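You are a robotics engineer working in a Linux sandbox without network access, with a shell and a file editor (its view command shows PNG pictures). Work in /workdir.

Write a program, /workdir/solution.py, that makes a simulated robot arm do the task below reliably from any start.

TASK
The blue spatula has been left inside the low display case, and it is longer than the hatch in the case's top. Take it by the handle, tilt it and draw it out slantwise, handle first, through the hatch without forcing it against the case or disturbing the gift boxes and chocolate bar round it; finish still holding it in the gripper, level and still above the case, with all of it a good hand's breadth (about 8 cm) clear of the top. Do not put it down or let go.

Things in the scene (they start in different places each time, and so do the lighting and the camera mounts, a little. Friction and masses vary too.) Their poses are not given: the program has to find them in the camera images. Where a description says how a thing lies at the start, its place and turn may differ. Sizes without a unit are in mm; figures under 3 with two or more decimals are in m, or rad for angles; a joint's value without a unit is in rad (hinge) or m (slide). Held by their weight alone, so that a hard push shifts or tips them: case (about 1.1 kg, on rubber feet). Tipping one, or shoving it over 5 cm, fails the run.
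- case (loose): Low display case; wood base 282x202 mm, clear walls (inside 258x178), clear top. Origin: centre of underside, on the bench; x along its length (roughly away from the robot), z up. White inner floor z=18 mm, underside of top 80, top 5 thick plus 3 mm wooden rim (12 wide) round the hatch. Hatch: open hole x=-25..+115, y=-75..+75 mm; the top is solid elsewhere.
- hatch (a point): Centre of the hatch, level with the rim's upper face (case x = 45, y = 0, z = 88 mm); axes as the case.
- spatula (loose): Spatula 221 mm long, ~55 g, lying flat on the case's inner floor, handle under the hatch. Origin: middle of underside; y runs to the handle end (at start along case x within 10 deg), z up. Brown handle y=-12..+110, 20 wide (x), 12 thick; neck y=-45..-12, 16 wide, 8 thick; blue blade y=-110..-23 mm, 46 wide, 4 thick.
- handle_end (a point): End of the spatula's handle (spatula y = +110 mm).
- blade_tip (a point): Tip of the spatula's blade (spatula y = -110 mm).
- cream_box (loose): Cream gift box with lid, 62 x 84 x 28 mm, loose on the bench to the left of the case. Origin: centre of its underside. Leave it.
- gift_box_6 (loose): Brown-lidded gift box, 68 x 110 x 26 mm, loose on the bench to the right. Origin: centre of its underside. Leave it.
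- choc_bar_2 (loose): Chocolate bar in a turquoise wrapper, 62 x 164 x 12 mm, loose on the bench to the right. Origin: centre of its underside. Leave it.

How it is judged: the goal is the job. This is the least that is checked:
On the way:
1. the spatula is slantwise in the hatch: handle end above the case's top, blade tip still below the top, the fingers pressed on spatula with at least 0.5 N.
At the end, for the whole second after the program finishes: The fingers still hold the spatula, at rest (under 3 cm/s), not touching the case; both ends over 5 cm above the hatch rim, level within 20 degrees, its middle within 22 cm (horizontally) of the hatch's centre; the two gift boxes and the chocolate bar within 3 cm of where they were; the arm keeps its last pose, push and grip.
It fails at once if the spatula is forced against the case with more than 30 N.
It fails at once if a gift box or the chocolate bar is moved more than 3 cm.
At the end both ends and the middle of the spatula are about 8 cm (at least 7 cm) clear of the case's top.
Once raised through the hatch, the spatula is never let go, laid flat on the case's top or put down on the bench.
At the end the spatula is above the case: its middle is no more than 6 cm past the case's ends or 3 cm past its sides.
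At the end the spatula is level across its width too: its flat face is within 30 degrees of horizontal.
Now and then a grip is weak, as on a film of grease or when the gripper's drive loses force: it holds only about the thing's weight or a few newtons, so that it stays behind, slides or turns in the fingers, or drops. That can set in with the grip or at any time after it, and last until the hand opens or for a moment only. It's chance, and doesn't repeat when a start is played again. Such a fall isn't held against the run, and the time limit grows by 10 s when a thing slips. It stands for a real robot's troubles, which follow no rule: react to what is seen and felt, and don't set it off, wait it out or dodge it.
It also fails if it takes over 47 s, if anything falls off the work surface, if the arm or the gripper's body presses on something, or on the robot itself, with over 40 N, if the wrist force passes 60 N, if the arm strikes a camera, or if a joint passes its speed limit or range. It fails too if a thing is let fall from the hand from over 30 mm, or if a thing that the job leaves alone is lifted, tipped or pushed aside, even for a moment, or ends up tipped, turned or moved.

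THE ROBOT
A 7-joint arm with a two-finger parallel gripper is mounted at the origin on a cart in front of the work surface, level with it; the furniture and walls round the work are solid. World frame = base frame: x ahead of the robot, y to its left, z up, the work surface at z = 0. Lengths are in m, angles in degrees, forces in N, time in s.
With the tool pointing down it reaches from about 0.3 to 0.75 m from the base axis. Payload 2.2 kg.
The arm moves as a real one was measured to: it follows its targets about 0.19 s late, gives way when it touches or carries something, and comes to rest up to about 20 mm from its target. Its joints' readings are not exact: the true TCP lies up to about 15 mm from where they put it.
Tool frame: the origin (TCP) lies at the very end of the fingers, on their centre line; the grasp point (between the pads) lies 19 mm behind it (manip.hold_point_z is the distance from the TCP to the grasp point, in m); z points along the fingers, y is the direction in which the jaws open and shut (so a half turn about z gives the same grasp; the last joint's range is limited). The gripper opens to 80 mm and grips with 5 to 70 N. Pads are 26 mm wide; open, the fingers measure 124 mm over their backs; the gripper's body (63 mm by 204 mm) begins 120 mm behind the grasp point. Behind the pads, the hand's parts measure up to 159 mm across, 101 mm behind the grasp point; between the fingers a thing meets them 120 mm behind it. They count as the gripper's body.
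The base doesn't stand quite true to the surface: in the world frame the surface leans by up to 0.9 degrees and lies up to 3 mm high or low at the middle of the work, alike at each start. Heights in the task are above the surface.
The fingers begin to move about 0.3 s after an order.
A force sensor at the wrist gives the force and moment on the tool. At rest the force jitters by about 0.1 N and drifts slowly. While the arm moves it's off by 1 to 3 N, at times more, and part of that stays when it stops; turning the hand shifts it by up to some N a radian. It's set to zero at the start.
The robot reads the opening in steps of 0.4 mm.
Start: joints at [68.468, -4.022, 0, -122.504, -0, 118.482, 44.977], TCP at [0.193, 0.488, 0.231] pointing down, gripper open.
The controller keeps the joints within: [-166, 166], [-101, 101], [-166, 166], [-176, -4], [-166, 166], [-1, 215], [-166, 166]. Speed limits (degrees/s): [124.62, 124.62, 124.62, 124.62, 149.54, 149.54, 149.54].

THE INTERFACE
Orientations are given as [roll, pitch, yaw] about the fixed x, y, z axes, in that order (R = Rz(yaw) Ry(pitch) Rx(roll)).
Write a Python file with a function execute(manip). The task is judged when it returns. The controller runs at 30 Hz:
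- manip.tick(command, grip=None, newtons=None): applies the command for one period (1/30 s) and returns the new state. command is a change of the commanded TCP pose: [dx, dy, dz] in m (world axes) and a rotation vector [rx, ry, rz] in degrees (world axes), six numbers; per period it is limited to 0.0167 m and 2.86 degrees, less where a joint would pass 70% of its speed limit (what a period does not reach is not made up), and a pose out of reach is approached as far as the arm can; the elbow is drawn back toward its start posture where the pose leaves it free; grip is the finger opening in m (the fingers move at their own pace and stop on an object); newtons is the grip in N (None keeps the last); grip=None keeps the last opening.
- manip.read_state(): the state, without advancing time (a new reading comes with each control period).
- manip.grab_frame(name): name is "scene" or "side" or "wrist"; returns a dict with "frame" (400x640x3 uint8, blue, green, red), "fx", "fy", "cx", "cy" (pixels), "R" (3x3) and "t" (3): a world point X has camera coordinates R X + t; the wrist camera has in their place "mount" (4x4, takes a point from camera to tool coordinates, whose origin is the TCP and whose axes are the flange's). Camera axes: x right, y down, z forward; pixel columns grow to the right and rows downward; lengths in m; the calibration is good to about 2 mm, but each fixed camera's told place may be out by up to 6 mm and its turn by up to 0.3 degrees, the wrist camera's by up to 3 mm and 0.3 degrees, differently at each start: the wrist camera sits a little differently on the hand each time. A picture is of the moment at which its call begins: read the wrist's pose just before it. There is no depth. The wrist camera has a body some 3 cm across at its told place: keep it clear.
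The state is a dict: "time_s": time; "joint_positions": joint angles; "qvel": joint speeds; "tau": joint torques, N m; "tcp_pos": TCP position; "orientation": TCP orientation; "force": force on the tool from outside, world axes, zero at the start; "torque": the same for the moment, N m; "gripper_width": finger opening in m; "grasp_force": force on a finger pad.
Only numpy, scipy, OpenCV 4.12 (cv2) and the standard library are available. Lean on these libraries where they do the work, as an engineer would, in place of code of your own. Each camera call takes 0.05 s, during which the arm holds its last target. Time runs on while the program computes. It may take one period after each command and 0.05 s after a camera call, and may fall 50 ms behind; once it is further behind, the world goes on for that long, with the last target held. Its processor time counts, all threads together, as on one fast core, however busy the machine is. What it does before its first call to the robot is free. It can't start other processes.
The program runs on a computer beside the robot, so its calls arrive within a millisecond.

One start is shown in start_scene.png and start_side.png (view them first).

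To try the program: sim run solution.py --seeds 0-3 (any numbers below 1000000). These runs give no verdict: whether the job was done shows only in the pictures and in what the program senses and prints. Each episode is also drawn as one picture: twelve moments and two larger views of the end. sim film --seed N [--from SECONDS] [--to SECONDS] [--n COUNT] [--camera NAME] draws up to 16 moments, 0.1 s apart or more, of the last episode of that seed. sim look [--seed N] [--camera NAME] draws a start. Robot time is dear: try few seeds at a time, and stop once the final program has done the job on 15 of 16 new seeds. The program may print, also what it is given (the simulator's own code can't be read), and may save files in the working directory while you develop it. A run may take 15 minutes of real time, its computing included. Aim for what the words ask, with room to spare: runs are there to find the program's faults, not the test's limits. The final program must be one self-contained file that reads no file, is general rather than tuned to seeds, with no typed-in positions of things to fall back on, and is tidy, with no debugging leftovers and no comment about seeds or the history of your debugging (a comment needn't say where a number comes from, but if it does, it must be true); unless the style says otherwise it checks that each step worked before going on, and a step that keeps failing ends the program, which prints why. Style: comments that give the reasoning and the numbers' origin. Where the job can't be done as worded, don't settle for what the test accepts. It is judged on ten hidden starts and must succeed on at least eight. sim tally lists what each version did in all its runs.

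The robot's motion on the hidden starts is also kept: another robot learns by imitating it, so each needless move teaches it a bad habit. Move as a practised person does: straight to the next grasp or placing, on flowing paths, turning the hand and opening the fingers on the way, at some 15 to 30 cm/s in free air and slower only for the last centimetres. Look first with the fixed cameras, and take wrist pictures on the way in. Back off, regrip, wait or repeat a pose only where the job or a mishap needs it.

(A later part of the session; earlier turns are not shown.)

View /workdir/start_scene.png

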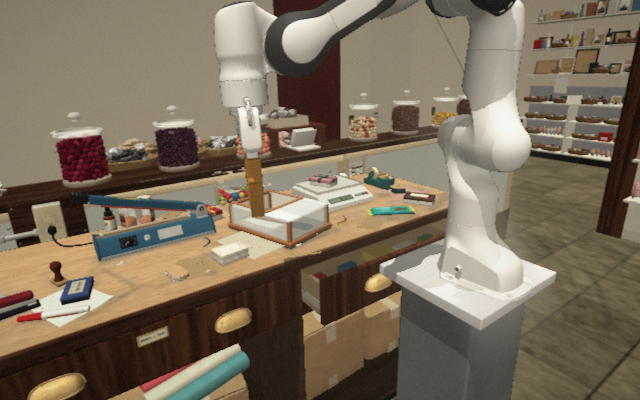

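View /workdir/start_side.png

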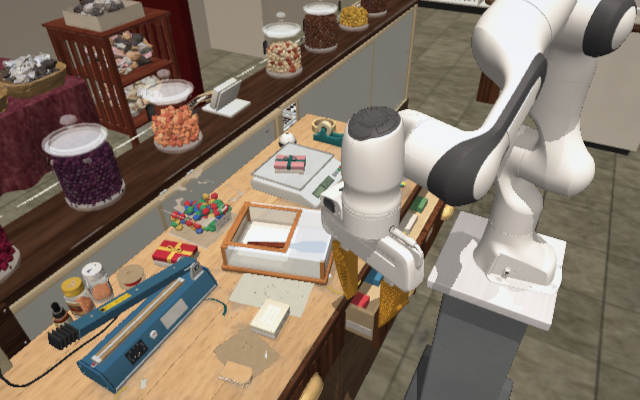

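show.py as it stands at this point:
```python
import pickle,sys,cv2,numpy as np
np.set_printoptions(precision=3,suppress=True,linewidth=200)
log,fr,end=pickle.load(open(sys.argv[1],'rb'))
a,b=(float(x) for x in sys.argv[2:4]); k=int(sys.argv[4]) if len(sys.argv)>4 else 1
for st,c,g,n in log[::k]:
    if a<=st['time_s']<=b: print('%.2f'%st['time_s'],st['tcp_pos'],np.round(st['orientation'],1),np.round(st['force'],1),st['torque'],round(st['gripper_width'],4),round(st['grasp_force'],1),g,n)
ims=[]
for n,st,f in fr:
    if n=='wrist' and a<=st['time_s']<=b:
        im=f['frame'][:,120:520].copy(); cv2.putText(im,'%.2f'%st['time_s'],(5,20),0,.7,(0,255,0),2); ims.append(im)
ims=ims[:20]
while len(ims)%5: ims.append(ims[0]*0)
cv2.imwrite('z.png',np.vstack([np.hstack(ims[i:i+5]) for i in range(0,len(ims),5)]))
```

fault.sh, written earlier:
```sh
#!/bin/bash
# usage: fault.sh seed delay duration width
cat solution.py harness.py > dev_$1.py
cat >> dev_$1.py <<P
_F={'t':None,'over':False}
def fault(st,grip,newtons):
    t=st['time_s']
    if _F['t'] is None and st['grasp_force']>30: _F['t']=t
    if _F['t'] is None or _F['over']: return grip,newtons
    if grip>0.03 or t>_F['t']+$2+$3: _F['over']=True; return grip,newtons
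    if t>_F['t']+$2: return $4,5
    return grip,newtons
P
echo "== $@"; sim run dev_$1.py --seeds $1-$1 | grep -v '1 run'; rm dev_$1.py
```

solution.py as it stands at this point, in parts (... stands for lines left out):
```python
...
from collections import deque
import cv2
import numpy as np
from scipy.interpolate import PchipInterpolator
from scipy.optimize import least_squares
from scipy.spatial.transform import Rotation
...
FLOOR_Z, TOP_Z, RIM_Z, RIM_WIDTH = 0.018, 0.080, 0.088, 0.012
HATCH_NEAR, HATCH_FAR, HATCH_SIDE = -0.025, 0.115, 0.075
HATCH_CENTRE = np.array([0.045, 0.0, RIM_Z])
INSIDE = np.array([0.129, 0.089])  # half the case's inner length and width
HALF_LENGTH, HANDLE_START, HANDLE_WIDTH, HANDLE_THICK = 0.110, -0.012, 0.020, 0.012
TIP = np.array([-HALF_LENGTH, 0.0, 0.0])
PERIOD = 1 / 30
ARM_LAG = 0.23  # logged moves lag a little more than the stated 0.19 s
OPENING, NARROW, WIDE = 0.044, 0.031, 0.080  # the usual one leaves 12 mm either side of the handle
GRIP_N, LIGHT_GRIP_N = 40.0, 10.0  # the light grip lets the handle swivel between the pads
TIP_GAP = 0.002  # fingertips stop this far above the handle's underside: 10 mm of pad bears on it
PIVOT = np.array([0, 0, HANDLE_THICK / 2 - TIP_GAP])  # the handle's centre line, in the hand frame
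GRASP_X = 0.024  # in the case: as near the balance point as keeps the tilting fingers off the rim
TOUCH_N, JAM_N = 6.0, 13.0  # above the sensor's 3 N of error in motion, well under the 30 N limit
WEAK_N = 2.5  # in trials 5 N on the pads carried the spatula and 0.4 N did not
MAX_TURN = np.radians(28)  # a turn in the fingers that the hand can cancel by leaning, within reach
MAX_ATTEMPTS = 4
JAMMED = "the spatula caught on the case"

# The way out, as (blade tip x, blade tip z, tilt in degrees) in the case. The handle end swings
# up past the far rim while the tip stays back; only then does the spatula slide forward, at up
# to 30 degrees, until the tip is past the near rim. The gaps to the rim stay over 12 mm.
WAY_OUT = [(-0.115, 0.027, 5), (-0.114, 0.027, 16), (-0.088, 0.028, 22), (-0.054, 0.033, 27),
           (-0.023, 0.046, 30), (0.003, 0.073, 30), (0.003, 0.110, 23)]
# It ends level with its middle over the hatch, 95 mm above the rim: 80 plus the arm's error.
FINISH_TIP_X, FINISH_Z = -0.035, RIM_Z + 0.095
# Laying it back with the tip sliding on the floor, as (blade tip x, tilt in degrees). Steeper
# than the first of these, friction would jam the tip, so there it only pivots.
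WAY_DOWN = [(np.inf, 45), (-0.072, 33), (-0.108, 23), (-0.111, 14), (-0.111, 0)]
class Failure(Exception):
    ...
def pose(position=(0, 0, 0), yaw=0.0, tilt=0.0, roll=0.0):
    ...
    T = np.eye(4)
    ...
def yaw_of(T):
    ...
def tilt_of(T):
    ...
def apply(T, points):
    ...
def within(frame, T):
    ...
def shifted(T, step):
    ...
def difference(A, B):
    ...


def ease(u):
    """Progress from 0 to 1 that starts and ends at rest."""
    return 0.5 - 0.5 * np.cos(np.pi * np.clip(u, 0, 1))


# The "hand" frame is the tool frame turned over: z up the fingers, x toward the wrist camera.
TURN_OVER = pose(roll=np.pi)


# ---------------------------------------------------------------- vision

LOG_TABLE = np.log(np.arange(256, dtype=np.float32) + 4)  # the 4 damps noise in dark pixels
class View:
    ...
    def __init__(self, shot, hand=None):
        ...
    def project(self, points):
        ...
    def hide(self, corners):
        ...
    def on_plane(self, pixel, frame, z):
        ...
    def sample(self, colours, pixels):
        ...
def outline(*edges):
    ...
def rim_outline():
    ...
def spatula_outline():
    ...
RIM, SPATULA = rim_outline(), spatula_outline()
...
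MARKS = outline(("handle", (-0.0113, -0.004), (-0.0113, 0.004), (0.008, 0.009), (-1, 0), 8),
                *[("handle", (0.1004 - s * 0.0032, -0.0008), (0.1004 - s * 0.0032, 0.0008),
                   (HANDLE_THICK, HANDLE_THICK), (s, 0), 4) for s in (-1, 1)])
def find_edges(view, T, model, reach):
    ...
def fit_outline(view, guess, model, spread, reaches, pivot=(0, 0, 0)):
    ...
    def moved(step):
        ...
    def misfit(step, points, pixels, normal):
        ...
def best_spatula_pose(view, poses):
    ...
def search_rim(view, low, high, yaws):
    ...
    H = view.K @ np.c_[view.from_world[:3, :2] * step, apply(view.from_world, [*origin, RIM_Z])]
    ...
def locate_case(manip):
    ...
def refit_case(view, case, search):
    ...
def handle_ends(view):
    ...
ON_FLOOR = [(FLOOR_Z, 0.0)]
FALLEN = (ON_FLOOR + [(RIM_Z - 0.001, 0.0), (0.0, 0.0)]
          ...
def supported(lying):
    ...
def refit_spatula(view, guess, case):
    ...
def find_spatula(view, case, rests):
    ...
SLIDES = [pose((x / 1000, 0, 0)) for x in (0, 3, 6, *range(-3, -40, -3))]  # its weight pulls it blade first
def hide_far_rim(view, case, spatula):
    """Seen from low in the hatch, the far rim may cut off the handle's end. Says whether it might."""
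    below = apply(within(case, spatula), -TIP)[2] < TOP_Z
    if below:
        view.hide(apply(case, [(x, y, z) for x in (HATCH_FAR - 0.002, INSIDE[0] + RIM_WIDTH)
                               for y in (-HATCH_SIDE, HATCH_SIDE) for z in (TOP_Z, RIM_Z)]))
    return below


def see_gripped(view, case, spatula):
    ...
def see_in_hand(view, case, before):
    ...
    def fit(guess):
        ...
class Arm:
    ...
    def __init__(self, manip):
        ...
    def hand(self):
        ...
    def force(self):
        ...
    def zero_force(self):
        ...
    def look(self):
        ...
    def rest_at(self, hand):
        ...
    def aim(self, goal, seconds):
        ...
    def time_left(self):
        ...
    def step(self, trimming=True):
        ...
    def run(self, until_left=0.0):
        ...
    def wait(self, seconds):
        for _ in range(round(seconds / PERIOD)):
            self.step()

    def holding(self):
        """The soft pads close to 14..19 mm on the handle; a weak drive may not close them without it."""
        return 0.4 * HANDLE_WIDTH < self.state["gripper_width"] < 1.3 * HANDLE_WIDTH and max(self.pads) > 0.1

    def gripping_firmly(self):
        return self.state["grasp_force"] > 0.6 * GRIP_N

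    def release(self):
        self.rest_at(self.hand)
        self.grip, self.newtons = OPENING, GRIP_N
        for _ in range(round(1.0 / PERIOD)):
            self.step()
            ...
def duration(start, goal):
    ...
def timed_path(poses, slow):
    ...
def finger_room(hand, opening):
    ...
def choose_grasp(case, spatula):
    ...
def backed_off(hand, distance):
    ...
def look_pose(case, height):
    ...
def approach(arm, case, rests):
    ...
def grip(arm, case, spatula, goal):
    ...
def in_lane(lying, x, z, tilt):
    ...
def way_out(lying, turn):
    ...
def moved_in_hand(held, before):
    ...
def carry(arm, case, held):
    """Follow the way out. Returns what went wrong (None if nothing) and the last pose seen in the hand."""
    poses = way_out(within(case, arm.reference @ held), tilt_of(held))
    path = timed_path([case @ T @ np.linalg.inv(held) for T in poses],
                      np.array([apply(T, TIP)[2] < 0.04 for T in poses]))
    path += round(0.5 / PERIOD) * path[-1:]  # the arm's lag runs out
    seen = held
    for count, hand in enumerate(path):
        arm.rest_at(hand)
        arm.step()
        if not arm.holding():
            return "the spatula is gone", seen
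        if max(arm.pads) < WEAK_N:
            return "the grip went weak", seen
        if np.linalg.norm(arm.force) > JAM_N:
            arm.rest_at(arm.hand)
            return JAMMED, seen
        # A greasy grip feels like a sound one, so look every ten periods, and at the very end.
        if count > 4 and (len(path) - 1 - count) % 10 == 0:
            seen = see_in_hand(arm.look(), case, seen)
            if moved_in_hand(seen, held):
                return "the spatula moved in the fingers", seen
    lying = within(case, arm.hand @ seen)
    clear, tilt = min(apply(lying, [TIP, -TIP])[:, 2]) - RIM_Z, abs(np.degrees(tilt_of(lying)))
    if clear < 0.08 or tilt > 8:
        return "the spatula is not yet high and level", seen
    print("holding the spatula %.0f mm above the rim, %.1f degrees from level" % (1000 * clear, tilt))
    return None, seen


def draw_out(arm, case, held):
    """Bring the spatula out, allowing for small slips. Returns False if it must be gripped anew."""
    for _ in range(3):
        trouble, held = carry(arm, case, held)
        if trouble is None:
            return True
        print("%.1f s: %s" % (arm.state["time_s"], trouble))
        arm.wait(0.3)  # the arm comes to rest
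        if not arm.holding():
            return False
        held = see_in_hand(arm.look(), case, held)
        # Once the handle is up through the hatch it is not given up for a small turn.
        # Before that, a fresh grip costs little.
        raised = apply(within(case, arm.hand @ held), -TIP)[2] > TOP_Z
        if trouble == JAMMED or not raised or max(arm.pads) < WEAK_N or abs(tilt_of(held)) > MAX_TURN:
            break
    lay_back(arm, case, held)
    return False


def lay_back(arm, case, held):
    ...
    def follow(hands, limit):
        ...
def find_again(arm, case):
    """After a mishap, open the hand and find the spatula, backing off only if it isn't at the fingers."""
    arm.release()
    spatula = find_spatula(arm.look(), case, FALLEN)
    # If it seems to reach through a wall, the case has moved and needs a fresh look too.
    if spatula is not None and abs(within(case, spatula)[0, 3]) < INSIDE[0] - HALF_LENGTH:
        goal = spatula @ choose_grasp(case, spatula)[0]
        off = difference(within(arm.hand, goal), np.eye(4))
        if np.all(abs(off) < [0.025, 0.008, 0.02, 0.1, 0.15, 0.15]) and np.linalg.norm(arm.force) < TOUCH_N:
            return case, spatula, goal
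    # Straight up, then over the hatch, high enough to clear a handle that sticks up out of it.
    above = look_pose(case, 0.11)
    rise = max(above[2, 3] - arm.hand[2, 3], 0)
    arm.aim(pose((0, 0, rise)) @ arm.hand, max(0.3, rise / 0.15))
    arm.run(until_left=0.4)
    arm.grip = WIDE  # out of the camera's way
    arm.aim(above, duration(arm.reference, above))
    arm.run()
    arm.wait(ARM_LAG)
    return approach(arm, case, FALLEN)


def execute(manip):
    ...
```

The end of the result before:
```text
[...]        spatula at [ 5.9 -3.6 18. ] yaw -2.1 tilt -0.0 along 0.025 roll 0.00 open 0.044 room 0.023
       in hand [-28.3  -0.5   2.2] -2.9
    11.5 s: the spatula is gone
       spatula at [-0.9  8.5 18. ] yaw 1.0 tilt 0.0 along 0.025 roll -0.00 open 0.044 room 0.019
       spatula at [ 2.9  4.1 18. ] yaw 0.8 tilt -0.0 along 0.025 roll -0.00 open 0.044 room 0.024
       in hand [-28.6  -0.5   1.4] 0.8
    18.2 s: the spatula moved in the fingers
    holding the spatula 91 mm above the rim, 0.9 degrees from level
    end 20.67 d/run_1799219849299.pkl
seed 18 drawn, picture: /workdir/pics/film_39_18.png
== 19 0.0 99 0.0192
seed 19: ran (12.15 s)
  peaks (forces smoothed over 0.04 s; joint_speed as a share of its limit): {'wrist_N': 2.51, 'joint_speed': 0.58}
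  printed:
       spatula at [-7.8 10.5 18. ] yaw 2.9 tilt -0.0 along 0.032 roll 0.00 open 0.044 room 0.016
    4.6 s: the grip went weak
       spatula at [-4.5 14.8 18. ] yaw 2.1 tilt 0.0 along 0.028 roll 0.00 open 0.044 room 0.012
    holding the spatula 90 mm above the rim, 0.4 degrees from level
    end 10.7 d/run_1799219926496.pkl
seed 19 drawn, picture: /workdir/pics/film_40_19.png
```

```bash
cd /workdir; python3 show.py d/run_1799219849299.pkl 10.2 11.9 2 | cut -c1-6,60-;  python3 show.py d/run_1799219849299.pkl 16.5 19 3| cut -c1-6,60-; python3 show.py d/run_1799219849299.pkl 9 19.2 1000
```

View /workdir/z.png

```text
10.22 . ] [ 0.092  0.053 -0.013] 0.044 0.0 0.0 40.0
10.28 . ] [ 0.07   0.079 -0.009] 0.044 0.0 0.0 40.0
10.35 .2] [0.074 0.067 0.008] 0.044 0.0 0.0 40.0
10.42 .3] [ 0.067  0.074 -0.006] 0.044 0.0 0.0 40.0
10.48  [0.049 0.067 0.012] 0.0406 0.0 0.0 40.0
10.55 .1] [ 0.073  0.081 -0.031] 0.0349 0.0 0.0 40.0
10.62 .1] [ 0.071  0.089 -0.017] 0.0283 0.0 0.0 40.0
10.68  [ 0.064  0.081 -0.017] 0.0218 0.0 0.0 40.0
10.75 .5] [-0.04   0.203 -0.016] 0.0153 32.9 0.0 40.0
10.87 .5] [-0.026  0.236 -0.009] 0.0142 40.0 0.0 40.0
10.93  [ 0.008  0.143 -0.013] 0.0161 16.6 0.0 40.0
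11.00 .2] [ 0.008  0.117 -0.001] 0.018 4.4 0.0 40.0
11.07   0.5] [-0.021  0.124 -0.015] 0.0184 4.0 0.0 40.0
11.13   0. ] [-0.006  0.102 -0.008] 0.0184 4.0 0.0 40.0
11.20   0.1] [0.067 0.129 0.005] 0.0184 4.0 0.0 40.0
11.32  -0.4] [ 0.011  0.08  -0.004] 0.018 4.0 0.0 40.0
11.38   0.2] [ 0.027  0.204 -0.006] 0.0176 4.0 0.0 40.0
11.45   0.5] [0.086 0.259 0.002] 0.0165 3.9 0.0 40.0
11.52   0.4] [0.054 0.269 0.003] 0.0069 0.0 0.0 40.0
11.58 .2] [ 0.075  0.31  -0.003] 0.0015 0.0 0.0 40.0
11.65   1.1] [0.068 0.306 0.002] 0.0004 0.0 0.0 40.0
11.72 .4] [ 0.107  0.392 -0.014] 0.0004 0.0 0.0 40.0
11.78 .1] [ 0.109  0.462 -0.002] 0.0004 0.0 0.0 40.0
11.85 .1] [ 0.1    0.461 -0.011] 0.0004 0.0 0.044 40.0
16.58  -0.4] [ 0.025  0.133 -0.012] 0.0172 11.1 0.0 40.0
16.73  -1.7] [-0.026  0.127 -0.008] 0.0172 11.1 0.0 40.0
16.83  -1.3] [ 0.007  0.257 -0.006] 0.0172 11.1 0.0 40.0
16.93  -0.3] [ 0.037  0.276 -0.017] 0.0172 11.1 0.0 40.0
17.03  -0.6] [ 0.053  0.357 -0.004] 0.0169 11.1 0.0 40.0
17.18 .7] [ 0.071  0.554 -0.019] 0.0169 11.1 0.0 40.0
17.28 .8] [0.089 0.615 0.009] 0.0169 11.1 0.0 40.0
17.38 . ] [ 0.085  0.669 -0.011] 0.0169 11.1 0.0 40.0
17.53 . ] [ 0.116  0.739 -0.014] 0.0169 11.1 0.0 40.0
17.63 .2] [ 0.099  0.868 -0.005] 0.0169 11.1 0.0 40.0
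17.73 .3] [ 0.117  0.826 -0.008] 0.0169 11.1 0.0 40.0
17.88 .6] [0.112 0.863 0.001] 0.0169 11.1 0.0 40.0
17.98 . ] [ 0.09   0.992 -0.011] 0.0169 11.1 0.0 40.0
18.08 .1] [ 0.102  1.04  -0.02 ] 0.0169 11.1 0.0 40.0
18.18  [ 0.115  1.072 -0.018] 0.0169 11.1 0.0 40.0
18.33 .4] [ 0.105  0.957 -0.004] 0.0142 40.0 0.0 40.0
18.43 .5] [ 0.081  1.017 -0.022] 0.0142 40.0 0.0 40.0
18.53 .1] [ 0.107  1.079 -0.005] 0.0142 40.0 0.0 40.0
18.68 .3] [ 0.111  1.098 -0.009] 0.0142 40.0 0.0 40.0
18.78 . ] [ 0.118  1.128 -0.007] 0.0142 40.0 0.0 40.0
18.88 .5] [ 0.034  1.125 -0.013] 0.0142 40.0 0.0 40.0
18.98  -0.4] [0.183 1.226 0.019] 0.0142 40.0 0.0 40.0
```

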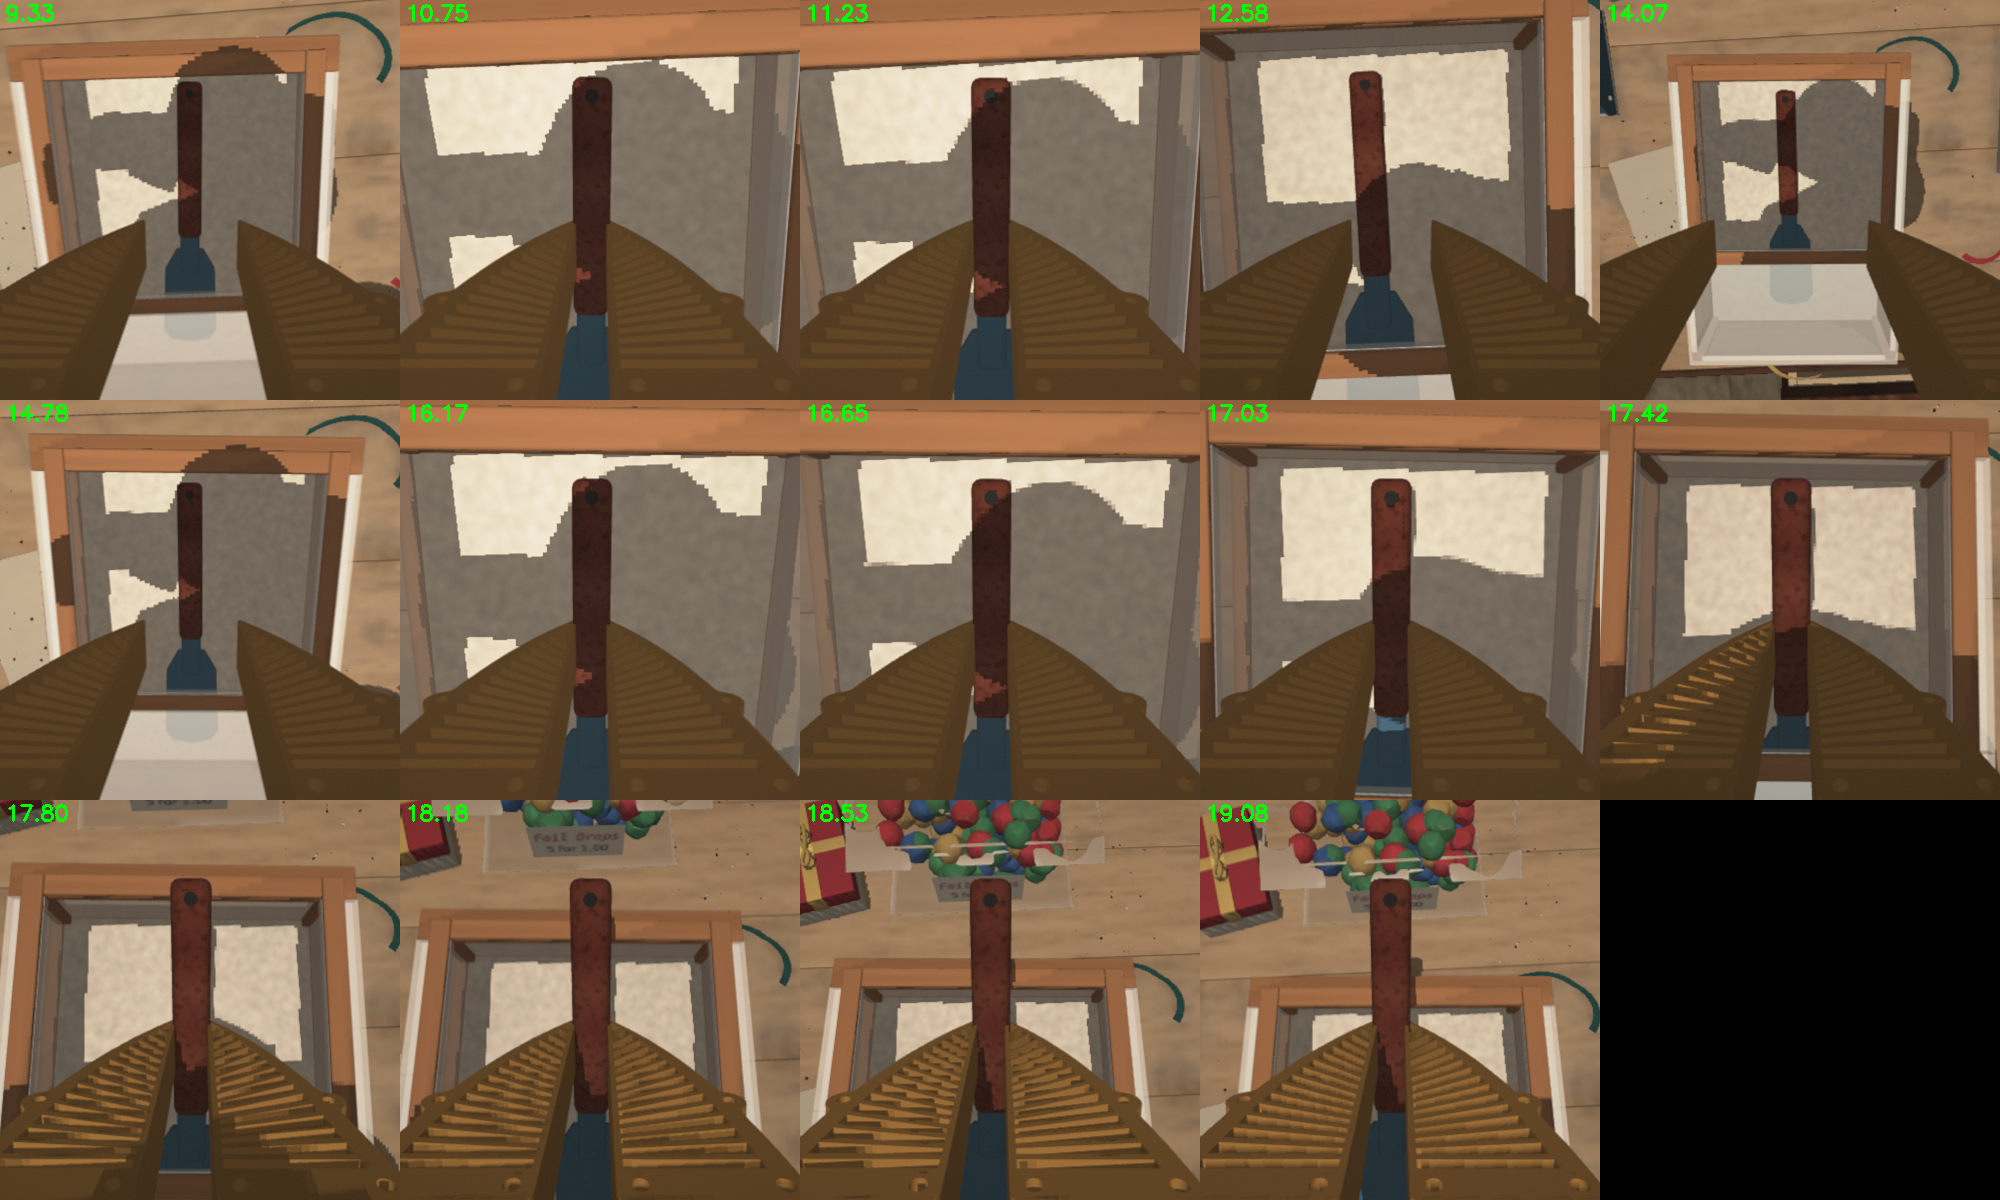

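```bash
cd /workdir; python3 - <<'E'
s=open('solution.py').read()
def rep(a,b,n=1):
    global s
    assert s.count(a)==n,a
    s=s.replace(a,b)
rep("WEAK_N = 2.5  # in trials 5 N on the pads carried the spatula and 0.4 N did not",
    "FIRM_N, WEAK_N = 24.0, 4.5  # pad forces: most of the ordered grip, and too little to carry it on")
rep('''    def gripping_firmly(self):
        return self.state["grasp_force"] > 0.6 * GRIP_N
''','''    def gripping_firmly(self):
        return self.state["grasp_force"] > FIRM_N
''')
rep('''        if max(arm.pads) < WEAK_N:
            return "the grip went weak", seen''','''        if max(arm.pads) < (WEAK_N if handle_is_up(case, hand @ held) else FIRM_N):
            return "the grip went weak", seen''')
rep("    seen = held\n","    seen = earlier = held\n")
rep("            seen = see_in_hand(arm.look(), case, seen)\n","            earlier, seen = seen, see_in_hand(arm.look(), case, seen)\n")
rep('''    lying = within(case, arm.hand @ seen)
''','''    if abs(tilt_of(seen) - tilt_of(earlier)) > np.radians(1.2):
        return "the spatula is still turning in the fingers", seen
    lying = within(case, arm.hand @ seen)
''')
rep("raised = apply(within(case, arm.hand @ held), -TIP)[2] > TOP_Z","raised = handle_is_up(case, arm.hand @ held)")
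rep("below = apply(within(case, spatula), -TIP)[2] < TOP_Z","below = not handle_is_up(case, spatula)")
rep('''# The "hand" frame''','''def handle_is_up(case, spatula):
    """Whether the handle's end has risen into the hatch or beyond."""
    return apply(within(case, spatula), -TIP)[2] > TOP_Z


# The "hand" frame''')
rep("[0.025, 0.008, 0.02,","[0.03, 0.008, 0.02,")
rep("The gaps to the rim stay over 12 mm","The planned gaps to the rim are over 10 mm")
open('solution.py','w').write(s)
E
cp fault.sh fault3.sh; sed -i 's/^cat >> dev_$1.py <<P/sed -i "s,; return st$,; return dict(st\\,grasp_force=40.0 if st[\\"grasp_force\\"]>0.05 and grip and 0.018<grip<0.02 else st[\\"grasp_force\\"])," dev_$1.py; cat >> dev_$1.py <<P/' fault3.sh; ./fault3.sh 20 0.0 99 0.0189; ./fault3.sh 21 1.7 99 0.0189; cat solution.py
```

```text
== 20 0.0 99 0.0189
seed 20: ran (17.32 s, 0.38 s of it while the program computed)
  peaks (forces smoothed over 0.04 s; joint_speed as a share of its limit): {'wrist_N': 2.36, 'joint_speed': 0.59}
  printed:
       spatula at [ -8.5 -10.1  18. ] yaw 8.9 tilt -0.0 along 0.033 roll 0.00 open 0.044 room 0.022
       in hand [-35.   -0.2  -0.4] 1.0
       in hand [-34.1  -0.2  -4.1] 7.0
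    6.7 s: the spatula moved in the fingers
       in hand [-33.3  -0.2  -6.3] 10.9
       in hand [-27.6  -0.2 -15. ] 27.9
    7.8 s: the spatula moved in the fingers
       spatula at [-11.2  13.2  18. ] yaw 22.5 tilt -0.0 along 0.035 roll -0.00 open 0.031 room 0.006
    holding the spatula 91 mm above the rim, 0.2 degrees from level
    end 15.87 d/run_1799220192233.pkl
seed 20 drawn, picture: /workdir/pics/film_41_20.png
== 21 1.7 99 0.0189
seed 21: ran (17.01 s, 0.28 s of it while the program computed)
  peaks (forces smoothed over 0.04 s; joint_speed as a share of its limit): {'wrist_N': 3.35, 'joint_speed': 0.67}
  printed:
       spatula at [-6.4 11.4 18. ] yaw -7.1 tilt -0.0 along 0.030 roll 0.00 open 0.044 room 0.019
       in hand [-33.6  -0.6  -4. ] 5.8
    6.3 s: the spatula moved in the fingers
       in hand [-32.5  -0.6  -7.2] 11.4
       in hand [-40.4  -0.6 -16.8] 21.4
    7.4 s: the spatula moved in the fingers
       spatula at [ -3.3 -10.4  18. ] yaw -19.5 tilt -0.0 along 0.027 roll 0.00 open 0.044 room 0.007
    holding the spatula 82 mm above the rim, 4.0 degrees from level
    end 15.56 d/run_1799220318796.pkl
seed 21 drawn, picture: /workdir/pics/film_42_21.png
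"""Draw the spatula slantwise out of the display case and hold it level above it.

The side camera finds the hatch's wooden rim. On the way in, the wrist camera fits the rim and
the spatula afresh; being measured from the hand, that cancels the error of the joint readings.
The handle is gripped from above, and the spatula is led through the hatch on a path laid out in
the case's frame, while the wrist camera watches how it sits in the fingers.

Poses are 4x4 matrices, lengths m, angles rad. The spatula's frame is the task's turned a quarter
turn, so that x runs to the handle end, as the case's x does.
"""
from collections import deque

import cv2
import numpy as np
from scipy.interpolate import PchipInterpolator
from scipy.optimize import least_squares
from scipy.spatial.transform import Rotation

cv2.setNumThreads(1)  # every thread's time is charged, so more of them gain nothing

# Sizes and timings from the task description.
FLOOR_Z, TOP_Z, RIM_Z, RIM_WIDTH = 0.018, 0.080, 0.088, 0.012
HATCH_NEAR, HATCH_FAR, HATCH_SIDE = -0.025, 0.115, 0.075
HATCH_CENTRE = np.array([0.045, 0.0, RIM_Z])
INSIDE = np.array([0.129, 0.089])  # half the case's inner length and width
HALF_LENGTH, HANDLE_START, HANDLE_WIDTH, HANDLE_THICK = 0.110, -0.012, 0.020, 0.012
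TIP = np.array([-HALF_LENGTH, 0.0, 0.0])
PERIOD = 1 / 30

ARM_LAG = 0.23  # logged moves lag a little more than the stated 0.19 s
OPENING, NARROW, WIDE = 0.044, 0.031, 0.080  # the usual one leaves 12 mm either side of the handle
GRIP_N, LIGHT_GRIP_N = 40.0, 10.0  # the light grip lets the handle swivel between the pads
TIP_GAP = 0.002  # fingertips stop this far above the handle's underside: 10 mm of pad bears on it
PIVOT = np.array([0, 0, HANDLE_THICK / 2 - TIP_GAP])  # the handle's centre line, in the hand frame
GRASP_X = 0.024  # in the case: as near the balance point as keeps the tilting fingers off the rim
TOUCH_N, JAM_N = 6.0, 13.0  # above the sensor's 3 N of error in motion, well under the 30 N limit
FIRM_N, WEAK_N = 24.0, 4.5  # pad forces: most of the ordered grip, and too little to carry it on
MAX_TURN = np.radians(28)  # a turn in the fingers that the hand can cancel by leaning, within reach
MAX_ATTEMPTS = 4
JAMMED = "the spatula caught on the case"

# The way out, as (blade tip x, blade tip z, tilt in degrees) in the case. The handle end swings
# up past the far rim while the tip stays back; only then does the spatula slide forward, at up
# to 30 degrees, until the tip is past the near rim. The planned gaps to the rim are over 10 mm.
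WAY_OUT = [(-0.115, 0.027, 5), (-0.114, 0.027, 16), (-0.088, 0.028, 22), (-0.054, 0.033, 27),
           (-0.023, 0.046, 30), (0.003, 0.073, 30), (0.003, 0.110, 23)]
# It ends level with its middle over the hatch, 95 mm above the rim: 80 plus the arm's error.
FINISH_TIP_X, FINISH_Z = -0.035, RIM_Z + 0.095
# Laying it back with the tip sliding on the floor, as (blade tip x, tilt in degrees). Steeper
# than the first of these, friction would jam the tip, so there it only pivots.
WAY_DOWN = [(np.inf, 45), (-0.072, 33), (-0.108, 23), (-0.111, 14), (-0.111, 0)]


class Failure(Exception):
    """The job can't go on; the message says why."""


# ---------------------------------------------------------------- geometry

def pose(position=(0, 0, 0), yaw=0.0, tilt=0.0, roll=0.0):
    """A positive tilt raises the +x end."""
    T = np.eye(4)
    T[:3, :3] = Rotation.from_euler("xyz", [roll, -tilt, yaw]).as_matrix()
    T[:3, 3] = position
    return T


def yaw_of(T):
    return np.arctan2(T[1, 0], T[0, 0])


def tilt_of(T):
    return np.arcsin(np.clip(T[2, 0], -1, 1))


def apply(T, points):
    return np.asarray(points) @ T[:3, :3].T + T[:3, 3]


def within(frame, T):
    """The pose T as seen from the given frame."""
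    return np.linalg.solve(frame, T)


def shifted(T, step):
    """T moved by step[:3] and turned about its own origin by step[3:], both in outer axes."""
    out = np.eye(4)
    out[:3, :3] = cv2.Rodrigues(np.array(step[3:], float))[0] @ T[:3, :3]
    out[:3, 3] = T[:3, 3] + step[:3]
    return out


def difference(A, B):
    """The step for which shifted(B, step) is A."""
    return np.r_[A[:3, 3] - B[:3, 3], Rotation.from_matrix(A[:3, :3] @ B[:3, :3].T).as_rotvec()]


def ease(u):
    """Progress from 0 to 1 that starts and ends at rest."""
    return 0.5 - 0.5 * np.cos(np.pi * np.clip(u, 0, 1))


def handle_is_up(case, spatula):
    """Whether the handle's end has risen into the hatch or beyond."""
    return apply(within(case, spatula), -TIP)[2] > TOP_Z


# The "hand" frame is the tool frame turned over: z up the fingers, x toward the wrist camera.
TURN_OVER = pose(roll=np.pi)


# ---------------------------------------------------------------- vision

LOG_TABLE = np.log(np.arange(256, dtype=np.float32) + 4)  # the 4 damps noise in dark pixels


class View:
    """One picture with its camera, reduced to colour-ratio maps, which shadows hardly change.

    As (log R/G, log G/B) after white balance, the wrist pictures gave about (0.35, 0.3) for the
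    rim, (0.25..0.6, 0.1) for the handle, (-0.3, -0.2) for the blade, (0.27, 0.45) for the fingers.
    """

    def __init__(self, shot, hand=None):
        self.K = np.array([[shot["fx"], 0, shot["cx"]], [0, shot["fy"], shot["cy"]], [0, 0, 1]])
        self.hand = hand
        if hand is None:
            self.from_world = np.vstack([np.c_[shot["R"], shot["t"]], [0, 0, 0, 1]])
        else:
            self.from_world = np.linalg.inv(hand @ TURN_OVER @ shot["mount"])
        b, g, r = cv2.split(cv2.LUT(shot["frame"], LOG_TABLE))
        red, yellow = cv2.GaussianBlur(r - g, (3, 3), 0), cv2.GaussianBlur(g - b, (3, 3), 0)
        some_red, some_yellow = red[::8, ::8], yellow[::8, ::8]
        grey = (abs(some_red - 0.03) < 0.10) & (abs(some_yellow - 0.05) < 0.18)
        if grey.any():
            red, yellow = red - np.median(some_red[grey]), yellow - np.median(some_yellow[grey])
        self.maps = {"wood": red + yellow, "handle": red - 1.5 * np.maximum(yellow, 0), "blade": -red}
        fingers = ((yellow > 0.3) & (yellow - red > 0.06) & (hand is not None)).astype(np.uint8)
        self.hidden = cv2.morphologyEx(fingers, cv2.MORPH_OPEN, np.ones((3, 3), np.uint8))

    def project(self, points):
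        p = apply(self.from_world, points) @ self.K.T
        return p[..., :2] / np.maximum(p[..., 2:], 1e-3)

    def hide(self, corners):
        """Ignore the part of the picture that a solid with these corners covers."""
        cv2.fillConvexPoly(self.hidden, cv2.convexHull(self.project(corners).astype(np.int32)), 1)

    def on_plane(self, pixel, frame, z):
        """Where the pixel's ray meets height z, in the given frame."""
        camera = np.linalg.inv(self.from_world @ frame)
        ray = camera[:3, :3] @ np.linalg.solve(self.K, [*pixel, 1])
        return camera[:3, 3] + ray * (z - camera[2, 3]) / ray[2]

    def sample(self, colours, pixels):
        """Values at pixels[i, j] of the map colours[i], and whether they are hidden or off the picture."""
        pixels = pixels.astype(np.float32)
        values = np.zeros(pixels.shape[:2], np.float32)
        for colour in set(colours):
            rows = colours == colour
            values[rows] = cv2.remap(self.maps[colour], pixels[rows], None, cv2.INTER_LINEAR,
                                     borderMode=cv2.BORDER_REPLICATE)
        return values, cv2.remap(self.hidden, pixels, None, cv2.INTER_NEAREST, borderValue=1) > 0


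def outline(*edges):
    """Sample edges given as (colour, from xy, to xy, (lower z, upper z), outward xy, count).

    Each sample has two heights, since the viewpoint decides which one makes the silhouette.
    """
    rows = [(colour, [[*xy, z] for z in heights], [*outward, 0])
            for colour, start, end, heights, outward, count in edges
            for xy in np.linspace(start, end, count)]
    return [np.array(column) for column in zip(*rows)]


def rim_outline():
    """The rim's edges are rounded: in the wrist pictures they show 0.5 mm inside the nominal ones."""
    heights, sides = (RIM_Z - 0.002, RIM_Z - 0.001), ((0.0005, -1), (RIM_WIDTH - 0.0005, 1))
    far = HATCH_FAR + 0.0005  # this bar is wood down to the top's underside, and has no clear outer edge
    return outline(
        *[("wood", (-0.018, s * (HATCH_SIDE + d)), (0.108, s * (HATCH_SIDE + d)), heights, (0, s * way), 14)
          for s in (-1, 1) for d, way in sides],
        *[("wood", (HATCH_NEAR - d, -0.068), (HATCH_NEAR - d, 0.068), heights, (-way, 0), 18)
          for d, way in sides],
        ("wood", (far, -0.068), (far, 0.068), (TOP_Z + 0.001, RIM_Z - 0.001), (-1, 0), 18))


def spatula_outline():
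    """Sizes as measured in the wrist pictures, where each edge lies 0.4 to 2 mm inside the nominal one."""
    handle, blade = (0.003, 0.009), (0.001, 0.003)
    return outline(
        *[("handle", (-0.005, s * 0.009), (0.103, s * 0.009), handle, (0, s), 16) for s in (-1, 1)],
        ("handle", (0.1096, -0.004), (0.1096, 0.004), handle, (1, 0), 8),
        ("handle", (-0.0113, -0.004), (-0.0113, 0.004), (0.008, 0.009), (-1, 0), 8),
        *[("blade", (-0.095, s * 0.0212), (-0.046, s * 0.0212), blade, (0, s), 8) for s in (-1, 1)],
        ("blade", (-0.109, -0.008), (-0.109, 0.008), blade, (-1, 0), 4))


RIM, SPATULA = rim_outline(), spatula_outline()
# Marks on the spatula itself, which no background can shift: the line where the brown handle
# meets the blue neck, and the two sides of the dark hanging hole (placed from the wrist pictures).
MARKS = outline(("handle", (-0.0113, -0.004), (-0.0113, 0.004), (0.008, 0.009), (-1, 0), 8),
                *[("handle", (0.1004 - s * 0.0032, -0.0008), (0.1004 - s * 0.0032, 0.0008),
                   (HANDLE_THICK, HANDLE_THICK), (s, 0), 4) for s in (-1, 1)])


def find_edges(view, T, model, reach):
    """Look up to `reach` pixels across each edge sample; returns model points, pixels and normals."""
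    colours, pairs, outward = model
    rows = np.arange(len(pairs))
    pixels = view.project(apply(T, pairs))
    along, away = (view.project(apply(T, pairs[:, 1] + 0.001 * way)) - pixels[:, 1]
                   for way in (np.cross(outward, [0, 0, 1]), outward))
    normal = along[:, ::-1] * [1, -1] / (np.linalg.norm(along, axis=1, keepdims=True) + 1e-9)
    normal *= np.sign(np.sum(normal * away, axis=1, keepdims=True))
    outer = np.argmax(np.einsum("nkd,nd->nk", pixels, normal), axis=1)
    points, pixels = pairs[rows, outer], pixels[rows, outer]

    offsets = np.arange(-reach - 2, reach + 3)
    profile, hidden = view.sample(colours, pixels[:, None] + offsets[:, None] * normal[:, None])
    drop = profile[:, :-2] - profile[:, 2:]
    peak = 1 + np.argmax(drop[:, 1:-1], axis=1)
    before, at, after = (drop[rows, peak + k] for k in (-1, 0, 1))
    vertex = 0.5 * (after - before) / np.maximum(2 * at - before - after, 1e-6)
    offset = offsets[peak + 1] + np.clip(vertex, -1, 1)
    good = (at > 0.05) & ~np.any(hidden & (abs(offsets - offset[:, None]) < 3.5), axis=1)
    return points[good], (pixels + offset[:, None] * normal)[good], normal[good]


def fit_outline(view, guess, model, spread, reaches, pivot=(0, 0, 0)):
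    """Refine a pose on the picture's edges; also returns the model points that agree within 1.5 pixels.

    `spread` is how far the guess may be out, along its own axes and about them through `pivot`.
    """
    spread, step = np.maximum(spread, 1e-6), np.zeros(6)
    to_pivot, back = pose(pivot), pose(-np.array(pivot))

    def moved(step):
        return guess @ shifted(to_pivot, step) @ back

    def misfit(step, points, pixels, normal):
        return np.r_[np.sum((view.project(apply(moved(step), points)) - pixels) * normal, axis=1),
                     step / spread]

    for reach in reaches:
        edges = find_edges(view, moved(step), model, reach)
        fit = least_squares(misfit, step, args=edges, x_scale=spread, loss="soft_l1", f_scale=0.7,
                            max_nfev=6, ftol=1e-3)
        step = fit.x
    return moved(step), edges[0][abs(fit.fun[:-6]) < 1.5]


def best_spatula_pose(view, poses):
    """Of many candidate poses, the one with most of the right colour just inside its outline."""
    colours, pairs, outward = SPATULA
    poses = np.asarray(poses)
    sides = []
    for way in (-1, 1):
        points = pairs.mean(axis=1) + way * 0.002 * outward
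        world = (points @ poses[:, :3, :3].transpose(0, 2, 1) + poses[:, None, :3, 3]).swapaxes(0, 1)
        sides.append(view.sample(colours, view.project(world)))
    (inner, inner_hidden), (outer, outer_hidden) = sides
    contrast = np.clip(inner, 0, 0.2) - np.clip(outer, 0, 0.2) * ~outer_hidden
    return poses[np.argmax(np.sum(contrast * ~inner_hidden, axis=0))]


def search_rim(view, low, high, yaws):
    """Match the rim's ring in a plan view at rim height, with the hatch centre between low and high."""
    step, half = 0.004, 26
    origin = np.asarray(low) - half * step
    size = np.ceil((np.asarray(high) - low) / step).astype(int) + 2 * half + 1
    H = view.K @ np.c_[view.from_world[:3, :2] * step, apply(view.from_world, [*origin, RIM_Z])]
    plan = cv2.warpPerspective(view.maps["wood"], H, tuple(size),
                               flags=cv2.INTER_LINEAR | cv2.WARP_INVERSE_MAP)
    plan = np.clip(plan, 0.2, 0.9)  # so that vivid sweets count no more than wood
    x, y = np.meshgrid(*2 * [np.arange(-half, half + 1) * step])
< truncated lines 307-509 >
.../= max(1, np.linalg.norm(move[:3]) / 0.016, np.linalg.norm(move[3:]) / np.radians(2.8))
        self.sent = shifted(self.sent, move)
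        self.state = self.manip.tick(np.r_[move[:3], np.degrees(move[3:])], self.grip, self.newtons)
        self.forces.append(self.state["force"])
        self.pads.append(self.state["grasp_force"])

    def run(self, until_left=0.0):
        while self.time_left > until_left + 1e-6:
            self.step()

    def wait(self, seconds):
        for _ in range(round(seconds / PERIOD)):
            self.step()

    def holding(self):
        """The soft pads close to 14..19 mm on the handle; a weak drive may not close them without it."""
        return 0.4 * HANDLE_WIDTH < self.state["gripper_width"] < 1.3 * HANDLE_WIDTH and max(self.pads) > 0.1

    def gripping_firmly(self):
        return self.state["grasp_force"] > FIRM_N

    def release(self):
        self.rest_at(self.hand)
        self.grip, self.newtons = OPENING, GRIP_N
        for _ in range(round(1.0 / PERIOD)):
            self.step()
            if self.state["gripper_width"] > OPENING - 0.004:
                break


def duration(start, goal):
    """Seconds for a stroke: the ease peaks at 1.57 times its mean, here 30 cm/s and 60 degrees/s."""
    step = difference(goal, start)
    return max(0.6, np.linalg.norm(step[:3]) / 0.19, np.linalg.norm(step[3:]) / np.radians(38))


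def timed_path(poses, slow):
    """One pose per period on a smooth curve through the poses; `slow` marks those in tight places."""
    steps = np.array([difference(T, poses[0]) for T in poses])
    legs = np.diff(steps, axis=0)
    # Mean speeds of 8 and 15 cm/s; a turn counts as the way it moves a point 18 cm off, the wrist.
    lengths = np.hypot(np.linalg.norm(legs[:, :3], axis=1), 0.18 * np.linalg.norm(legs[:, 3:], axis=1))
    times = np.r_[0, np.cumsum(np.maximum(lengths, 1e-3) / np.where(slow[1:], 0.08, 0.15))]
    count = max(15, round(times[-1] / PERIOD))
    ramps = ease(np.minimum(np.arange(count), np.arange(count)[::-1]) / 12 + 0.1)
    curve = PchipInterpolator(times, steps)(times[-1] * np.cumsum(ramps) / ramps.sum())
    return [shifted(poses[0], step) for step in curve]


# ---------------------------------------------------------------- the job

def finger_room(hand, opening):
    """How far the fingers of a hand, posed in the case, stay from the rim and the walls."""
    # In the wrist pictures each finger is a wedge, thickening by about a third of its length.
    edges = [(x, side * (opening / 2 + 0.003 + z / 3), z)
             for x in (-0.013, 0.013) for side in (-1, 1) for z in np.arange(0, 0.1, 0.005)]
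    x, y, z = apply(hand, edges).T
    in_hatch = np.minimum.reduce([x - HATCH_NEAR, HATCH_FAR - x, HATCH_SIDE - abs(y)])
    outside = np.maximum(abs(x) - INSIDE[0], abs(y) - INSIDE[1]) - RIM_WIDTH
    return np.min(np.maximum(in_hatch, outside)[z < RIM_Z - 0.002], initial=1.0)


def choose_grasp(case, spatula):
    """The hand's pose in the spatula's frame, and the opening, for a grip across the handle.

    The hand stands square to the handle, as far as reach allows. Only if the spatula has fallen
    close to the hatch's side does it open less, grip further out or lean over, in that order.
    """
    lying = within(case, spatula)
    tilt = np.clip(tilt_of(lying), np.radians(-10), np.radians(35))
    farthest = 0.058  # any further out, and the neck leaves the wrist camera's view
    nearest = np.clip(GRASP_X - lying[0, 3], 0.025, farthest)
    options = []
    for roll in np.sign(lying[1, 3]) * np.radians([0, 8, 16]):
        for along in (nearest, farthest):
            for opening in (OPENING, NARROW):
                hand = pose(apply(lying, [along, 0, TIP_GAP]), yaw_of(lying), tilt, roll)
                options.append((min(finger_room(hand, opening), 0.005), within(lying, hand), opening))
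    return max(options, key=lambda option: option[0])[1:]  # the first with 5 mm, else the roomiest


def backed_off(hand, distance):
    return hand @ pose((0, 0, distance))


def look_pose(case, height):
    return case @ pose((GRASP_X, 0, RIM_Z + height))


def approach(arm, case, rests):
    """While a stroke to the look pose runs out, find the spatula and carry on down to it.

    Returns the poses of the case, the spatula and the grasp, with the hand still on its way down.
    """
    arm.run(until_left=0.3)
    for next_try in (-0.04, 0.06, None):
        view = arm.look()
        seen = refit_case(view, case, search=True)
        spatula = None if seen is None else find_spatula(view, seen, rests)
        if spatula is not None:
            break
        if next_try is None:
            raise Failure("the wrist camera does not show both the rim and the spatula's handle")
        # A finger or the picture's edge may be in the way: look from nearer, then from further out.
        elsewhere = look_pose(case, 0.11) @ pose((next_try, 0, 0))
        arm.aim(elsewhere, duration(arm.reference, elsewhere))
        arm.run()
        arm.wait(ARM_LAG)
    case = seen

    # Line up before the fingers enter the hatch, and come down to 12 mm short of the grasp.
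    grasp, arm.grip = choose_grasp(case, spatula)
    goal = spatula @ grasp
    over = backed_off(goal, np.clip(within(goal, arm.reference)[2, 3], 0.05, 0.11))
    arm.aim(over, duration(arm.reference, over))
    arm.run(until_left=0.45)
    arm.aim(backed_off(goal, 0.012), 1.0)
    arm.run(until_left=0.5)
    arm.zero_force()

    # A second, closer picture steers the last centimetres.
    view = arm.look()
    seen = refit_case(view, case, search=False)
    if seen is not None:
        spatula, case = seen @ within(case, spatula), seen
    seen = refit_spatula(view, spatula, case)
    spatula = spatula if seen is None else seen
    goal = spatula @ grasp
    arm.aim(backed_off(goal, 0.012), 0.5)
    return case, spatula, goal


def grip(arm, case, spatula, goal):
    """Settle onto the handle and close. Returns the spatula's pose in the hand, or None on a miss."""
    arm.aim(goal, arm.time_left + 0.5)
    touched = False
    for _ in range(round(3.0 / PERIOD)):
        error = within(goal, arm.hand)[:3, 3]
        pressed = np.linalg.norm(arm.force) > TOUCH_N and arm.state["gripper_width"] > 1.3 * HANDLE_WIDTH
        if pressed and not touched:
            touched = True
            arm.rest_at(backed_off(arm.hand, 0.001))
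            if error[2] > 0.006:
                print("the fingers met something %.0f mm above the grasp" % (1000 * error[2]))
                return None
        # The fingers take 0.6 s to reach the handle, in which the hand covers the last millimetres.
        if arm.grip > 0 and (touched or (error[2] < 0.005 and abs(error[1]) < 0.005)):
            arm.grip, give_up = 0.0, arm.state["time_s"] + 1.1
        if arm.grip == 0 and (arm.gripping_firmly() and arm.holding() or arm.state["time_s"] > give_up):
            break
        arm.step(trimming=arm.state["grasp_force"] < 0.5)
    if not (arm.holding() and arm.gripping_firmly()):
        print("no firm grip: %.1f mm, %.1f N" % (1000 * arm.state["gripper_width"], arm.state["grasp_force"]))
        return None
    return see_gripped(arm.look(), case, spatula)


def in_lane(lying, x, z, tilt):
    """A spatula pose in the case, by its tip and tilt, on the line along which it now lies.

    The line is bent inward if it would run the blade or the fingers near the hatch's sides.
    """
    yaw = np.clip(np.arctan2(-lying[0, 1], lying[1, 1]), *np.radians([-12, 12]))
    y = np.clip(lying[1, 3] - lying[0, 3] * np.tan(yaw), -0.02, 0.02)
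    return pose((x, y + x * np.tan(yaw), z), yaw, tilt) @ pose(-TIP)


def way_out(lying, turn):
    """Spatula poses in the case from where it is to the finish; `turn` is its tilt in the hand."""
    tip = apply(lying, TIP)
    if tip[2] > TOP_Z or np.any(abs(lying[:2, 3]) > INSIDE):  # already out: straight up first
        rise = RIM_Z + 0.03 - min(tip[2], apply(lying, -TIP)[2])
        between = [pose((0, 0, rise)) @ lying] if rise > 0.02 else []
    elif tilt_of(lying) < np.radians(12):
        between = [in_lane(lying, x, z, np.radians(degrees)) for x, z, degrees in WAY_OUT]
    else:  # already slantwise: join the way out further on
        between = [pose((0, 0, 0.005)) @ lying]
        between += [in_lane(lying, max(x, tip[0]), z, np.radians(degrees)) for x, z, degrees in WAY_OUT
                    if z > tip[2] + 0.01 and (x > tip[0] or z > TOP_Z - 0.01)]
    # To cancel a turn the hand leans outward; finishing nearer the robot keeps the wrist,
    # about 0.3 m up the hand, within reach.
    finish = in_lane(lying, FINISH_TIP_X - 0.3 * np.sin(max(turn, 0)), FINISH_Z, 0.0)
    return [lying] + between + [finish]


def moved_in_hand(held, before):
    """More than the camera's scatter (up to 1.6 degrees in trials), and about what the path's gaps can take."""
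    step = difference(held, before)
    return abs(step[4]) > np.radians(5) or np.linalg.norm(step[:3]) > 0.008


def carry(arm, case, held):
    """Follow the way out. Returns what went wrong (None if nothing) and the last pose seen in the hand."""
    poses = way_out(within(case, arm.reference @ held), tilt_of(held))
    path = timed_path([case @ T @ np.linalg.inv(held) for T in poses],
                      np.array([apply(T, TIP)[2] < 0.04 for T in poses]))
    path += round(0.5 / PERIOD) * path[-1:]  # the arm's lag runs out
    seen = earlier = held
    for count, hand in enumerate(path):
        arm.rest_at(hand)
        arm.step()
        if not arm.holding():
            return "the spatula is gone", seen
        if max(arm.pads) < (WEAK_N if handle_is_up(case, hand @ held) else FIRM_N):
            return "the grip went weak", seen
        if np.linalg.norm(arm.force) > JAM_N:
            arm.rest_at(arm.hand)
            return JAMMED, seen
        # A greasy grip feels like a sound one, so look every ten periods, and at the very end.
        if count > 4 and (len(path) - 1 - count) % 10 == 0:
            earlier, seen = seen, see_in_hand(arm.look(), case, seen)
            if moved_in_hand(seen, held):
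                return "the spatula moved in the fingers", seen
    if abs(tilt_of(seen) - tilt_of(earlier)) > np.radians(1.2):
        return "the spatula is still turning in the fingers", seen
    lying = within(case, arm.hand @ seen)
    clear, tilt = min(apply(lying, [TIP, -TIP])[:, 2]) - RIM_Z, abs(np.degrees(tilt_of(lying)))
    if clear < 0.08 or tilt > 8:
        return "the spatula is not yet high and level", seen
    print("holding the spatula %.0f mm above the rim, %.1f degrees from level" % (1000 * clear, tilt))
    return None, seen


def draw_out(arm, case, held):
    """Bring the spatula out, allowing for small slips. Returns False if it must be gripped anew."""
    for _ in range(3):
        trouble, held = carry(arm, case, held)
        if trouble is None:
            return True
        print("%.1f s: %s" % (arm.state["time_s"], trouble))
        arm.wait(0.3)  # the arm comes to rest
        if not arm.holding():
            return False
        held = see_in_hand(arm.look(), case, held)
        # Once the handle is up through the hatch it is not given up for a small turn.
        # Before that, a fresh grip costs little.
        raised = handle_is_up(case, arm.hand @ held)
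        if trouble == JAMMED or not raised or max(arm.pads) < WEAK_N or abs(tilt_of(held)) > MAX_TURN:
            break
    lay_back(arm, case, held)
    return False


def lay_back(arm, case, held):
    """Return a badly held spatula to the case's floor, so that it can be gripped anew without a fall."""
    def follow(hands, limit):
        for hand in timed_path([arm.reference] + hands, np.ones(len(hands) + 1, bool)):
            if not arm.holding() or np.linalg.norm(arm.force) > limit:
                arm.rest_at(arm.hand)
                return
            arm.rest_at(hand)
            arm.step()
        arm.wait(ARM_LAG)

    lying = within(case, arm.reference @ held)
    tip, tilt = apply(lying, TIP), np.arctan2(lying[2, 0], lying[2, 2])
    if tip[2] > FLOOR_Z + 0.015:
        # Tip first to the floor, on a line 30 mm from the near rim.
        outside = tip[2] > TOP_Z - 0.01
        tilt = max(tilt, np.radians(30)) if outside else tilt
        heights = [RIM_Z + 0.025, TOP_Z - 0.01, FLOOR_Z] if outside else [FLOOR_Z]
        poses = [in_lane(lying, max(HATCH_NEAR + 0.03 / np.sin(tilt) - max(TOP_Z - z, 0.01) / np.tan(tilt),
                                    WAY_DOWN[-1][0]), z, tilt) for z in heights]
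        follow([case @ T @ np.linalg.inv(held) for T in poses], TOUCH_N + 2)
        tip = apply(poses[-1], TIP)

    # Then down flat, swivelling in a light grip while the hand comes upright.
    arm.newtons = LIGHT_GRIP_N
    pivot = apply(np.linalg.inv(held), PIVOT)
    hand_tilt = tilt_of(within(case, arm.reference))
    hands = []
    for x, degrees in WAY_DOWN:
        if degrees == 0 or np.radians(degrees + 3) < tilt:
            T = in_lane(lying, min(x, tip[0]) if degrees else x, FLOOR_Z, np.radians(degrees))
            lean = hand_tilt * np.radians(degrees) / max(tilt, 0.1)
            hands.append(case @ pose(apply(T, pivot), yaw_of(T), lean) @ pose(-PIVOT))
    follow(hands, JAM_N)


def find_again(arm, case):
    """After a mishap, open the hand and find the spatula, backing off only if it isn't at the fingers."""
    arm.release()
    spatula = find_spatula(arm.look(), case, FALLEN)
    # If it seems to reach through a wall, the case has moved and needs a fresh look too.
    if spatula is not None and abs(within(case, spatula)[0, 3]) < INSIDE[0] - HALF_LENGTH:
        goal = spatula @ choose_grasp(case, spatula)[0]
        off = difference(within(arm.hand, goal), np.eye(4))
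        if np.all(abs(off) < [0.03, 0.008, 0.02, 0.1, 0.15, 0.15]) and np.linalg.norm(arm.force) < TOUCH_N:
            return case, spatula, goal
    # Straight up, then over the hatch, high enough to clear a handle that sticks up out of it.
    above = look_pose(case, 0.11)
    rise = max(above[2, 3] - arm.hand[2, 3], 0)
    arm.aim(pose((0, 0, rise)) @ arm.hand, max(0.3, rise / 0.15))
    arm.run(until_left=0.4)
    arm.grip = WIDE  # out of the camera's way
    arm.aim(above, duration(arm.reference, above))
    arm.run()
    arm.wait(ARM_LAG)
    return approach(arm, case, FALLEN)


def execute(manip):
    try:
        case = locate_case(manip)
        arm = Arm(manip)
        above = look_pose(case, 0.06)
        arm.aim(above, duration(arm.hand, above))
        for attempt in range(MAX_ATTEMPTS):
            case, spatula, goal = find_again(arm, case) if attempt else approach(arm, case, ON_FLOOR)
            held = grip(arm, case, spatula, goal)
            if held is not None and draw_out(arm, case, held):
                return
        raise Failure("the spatula was not brought out in %d attempts" % MAX_ATTEMPTS)
    except Failure as failure:
        print("giving up:", failure)
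```

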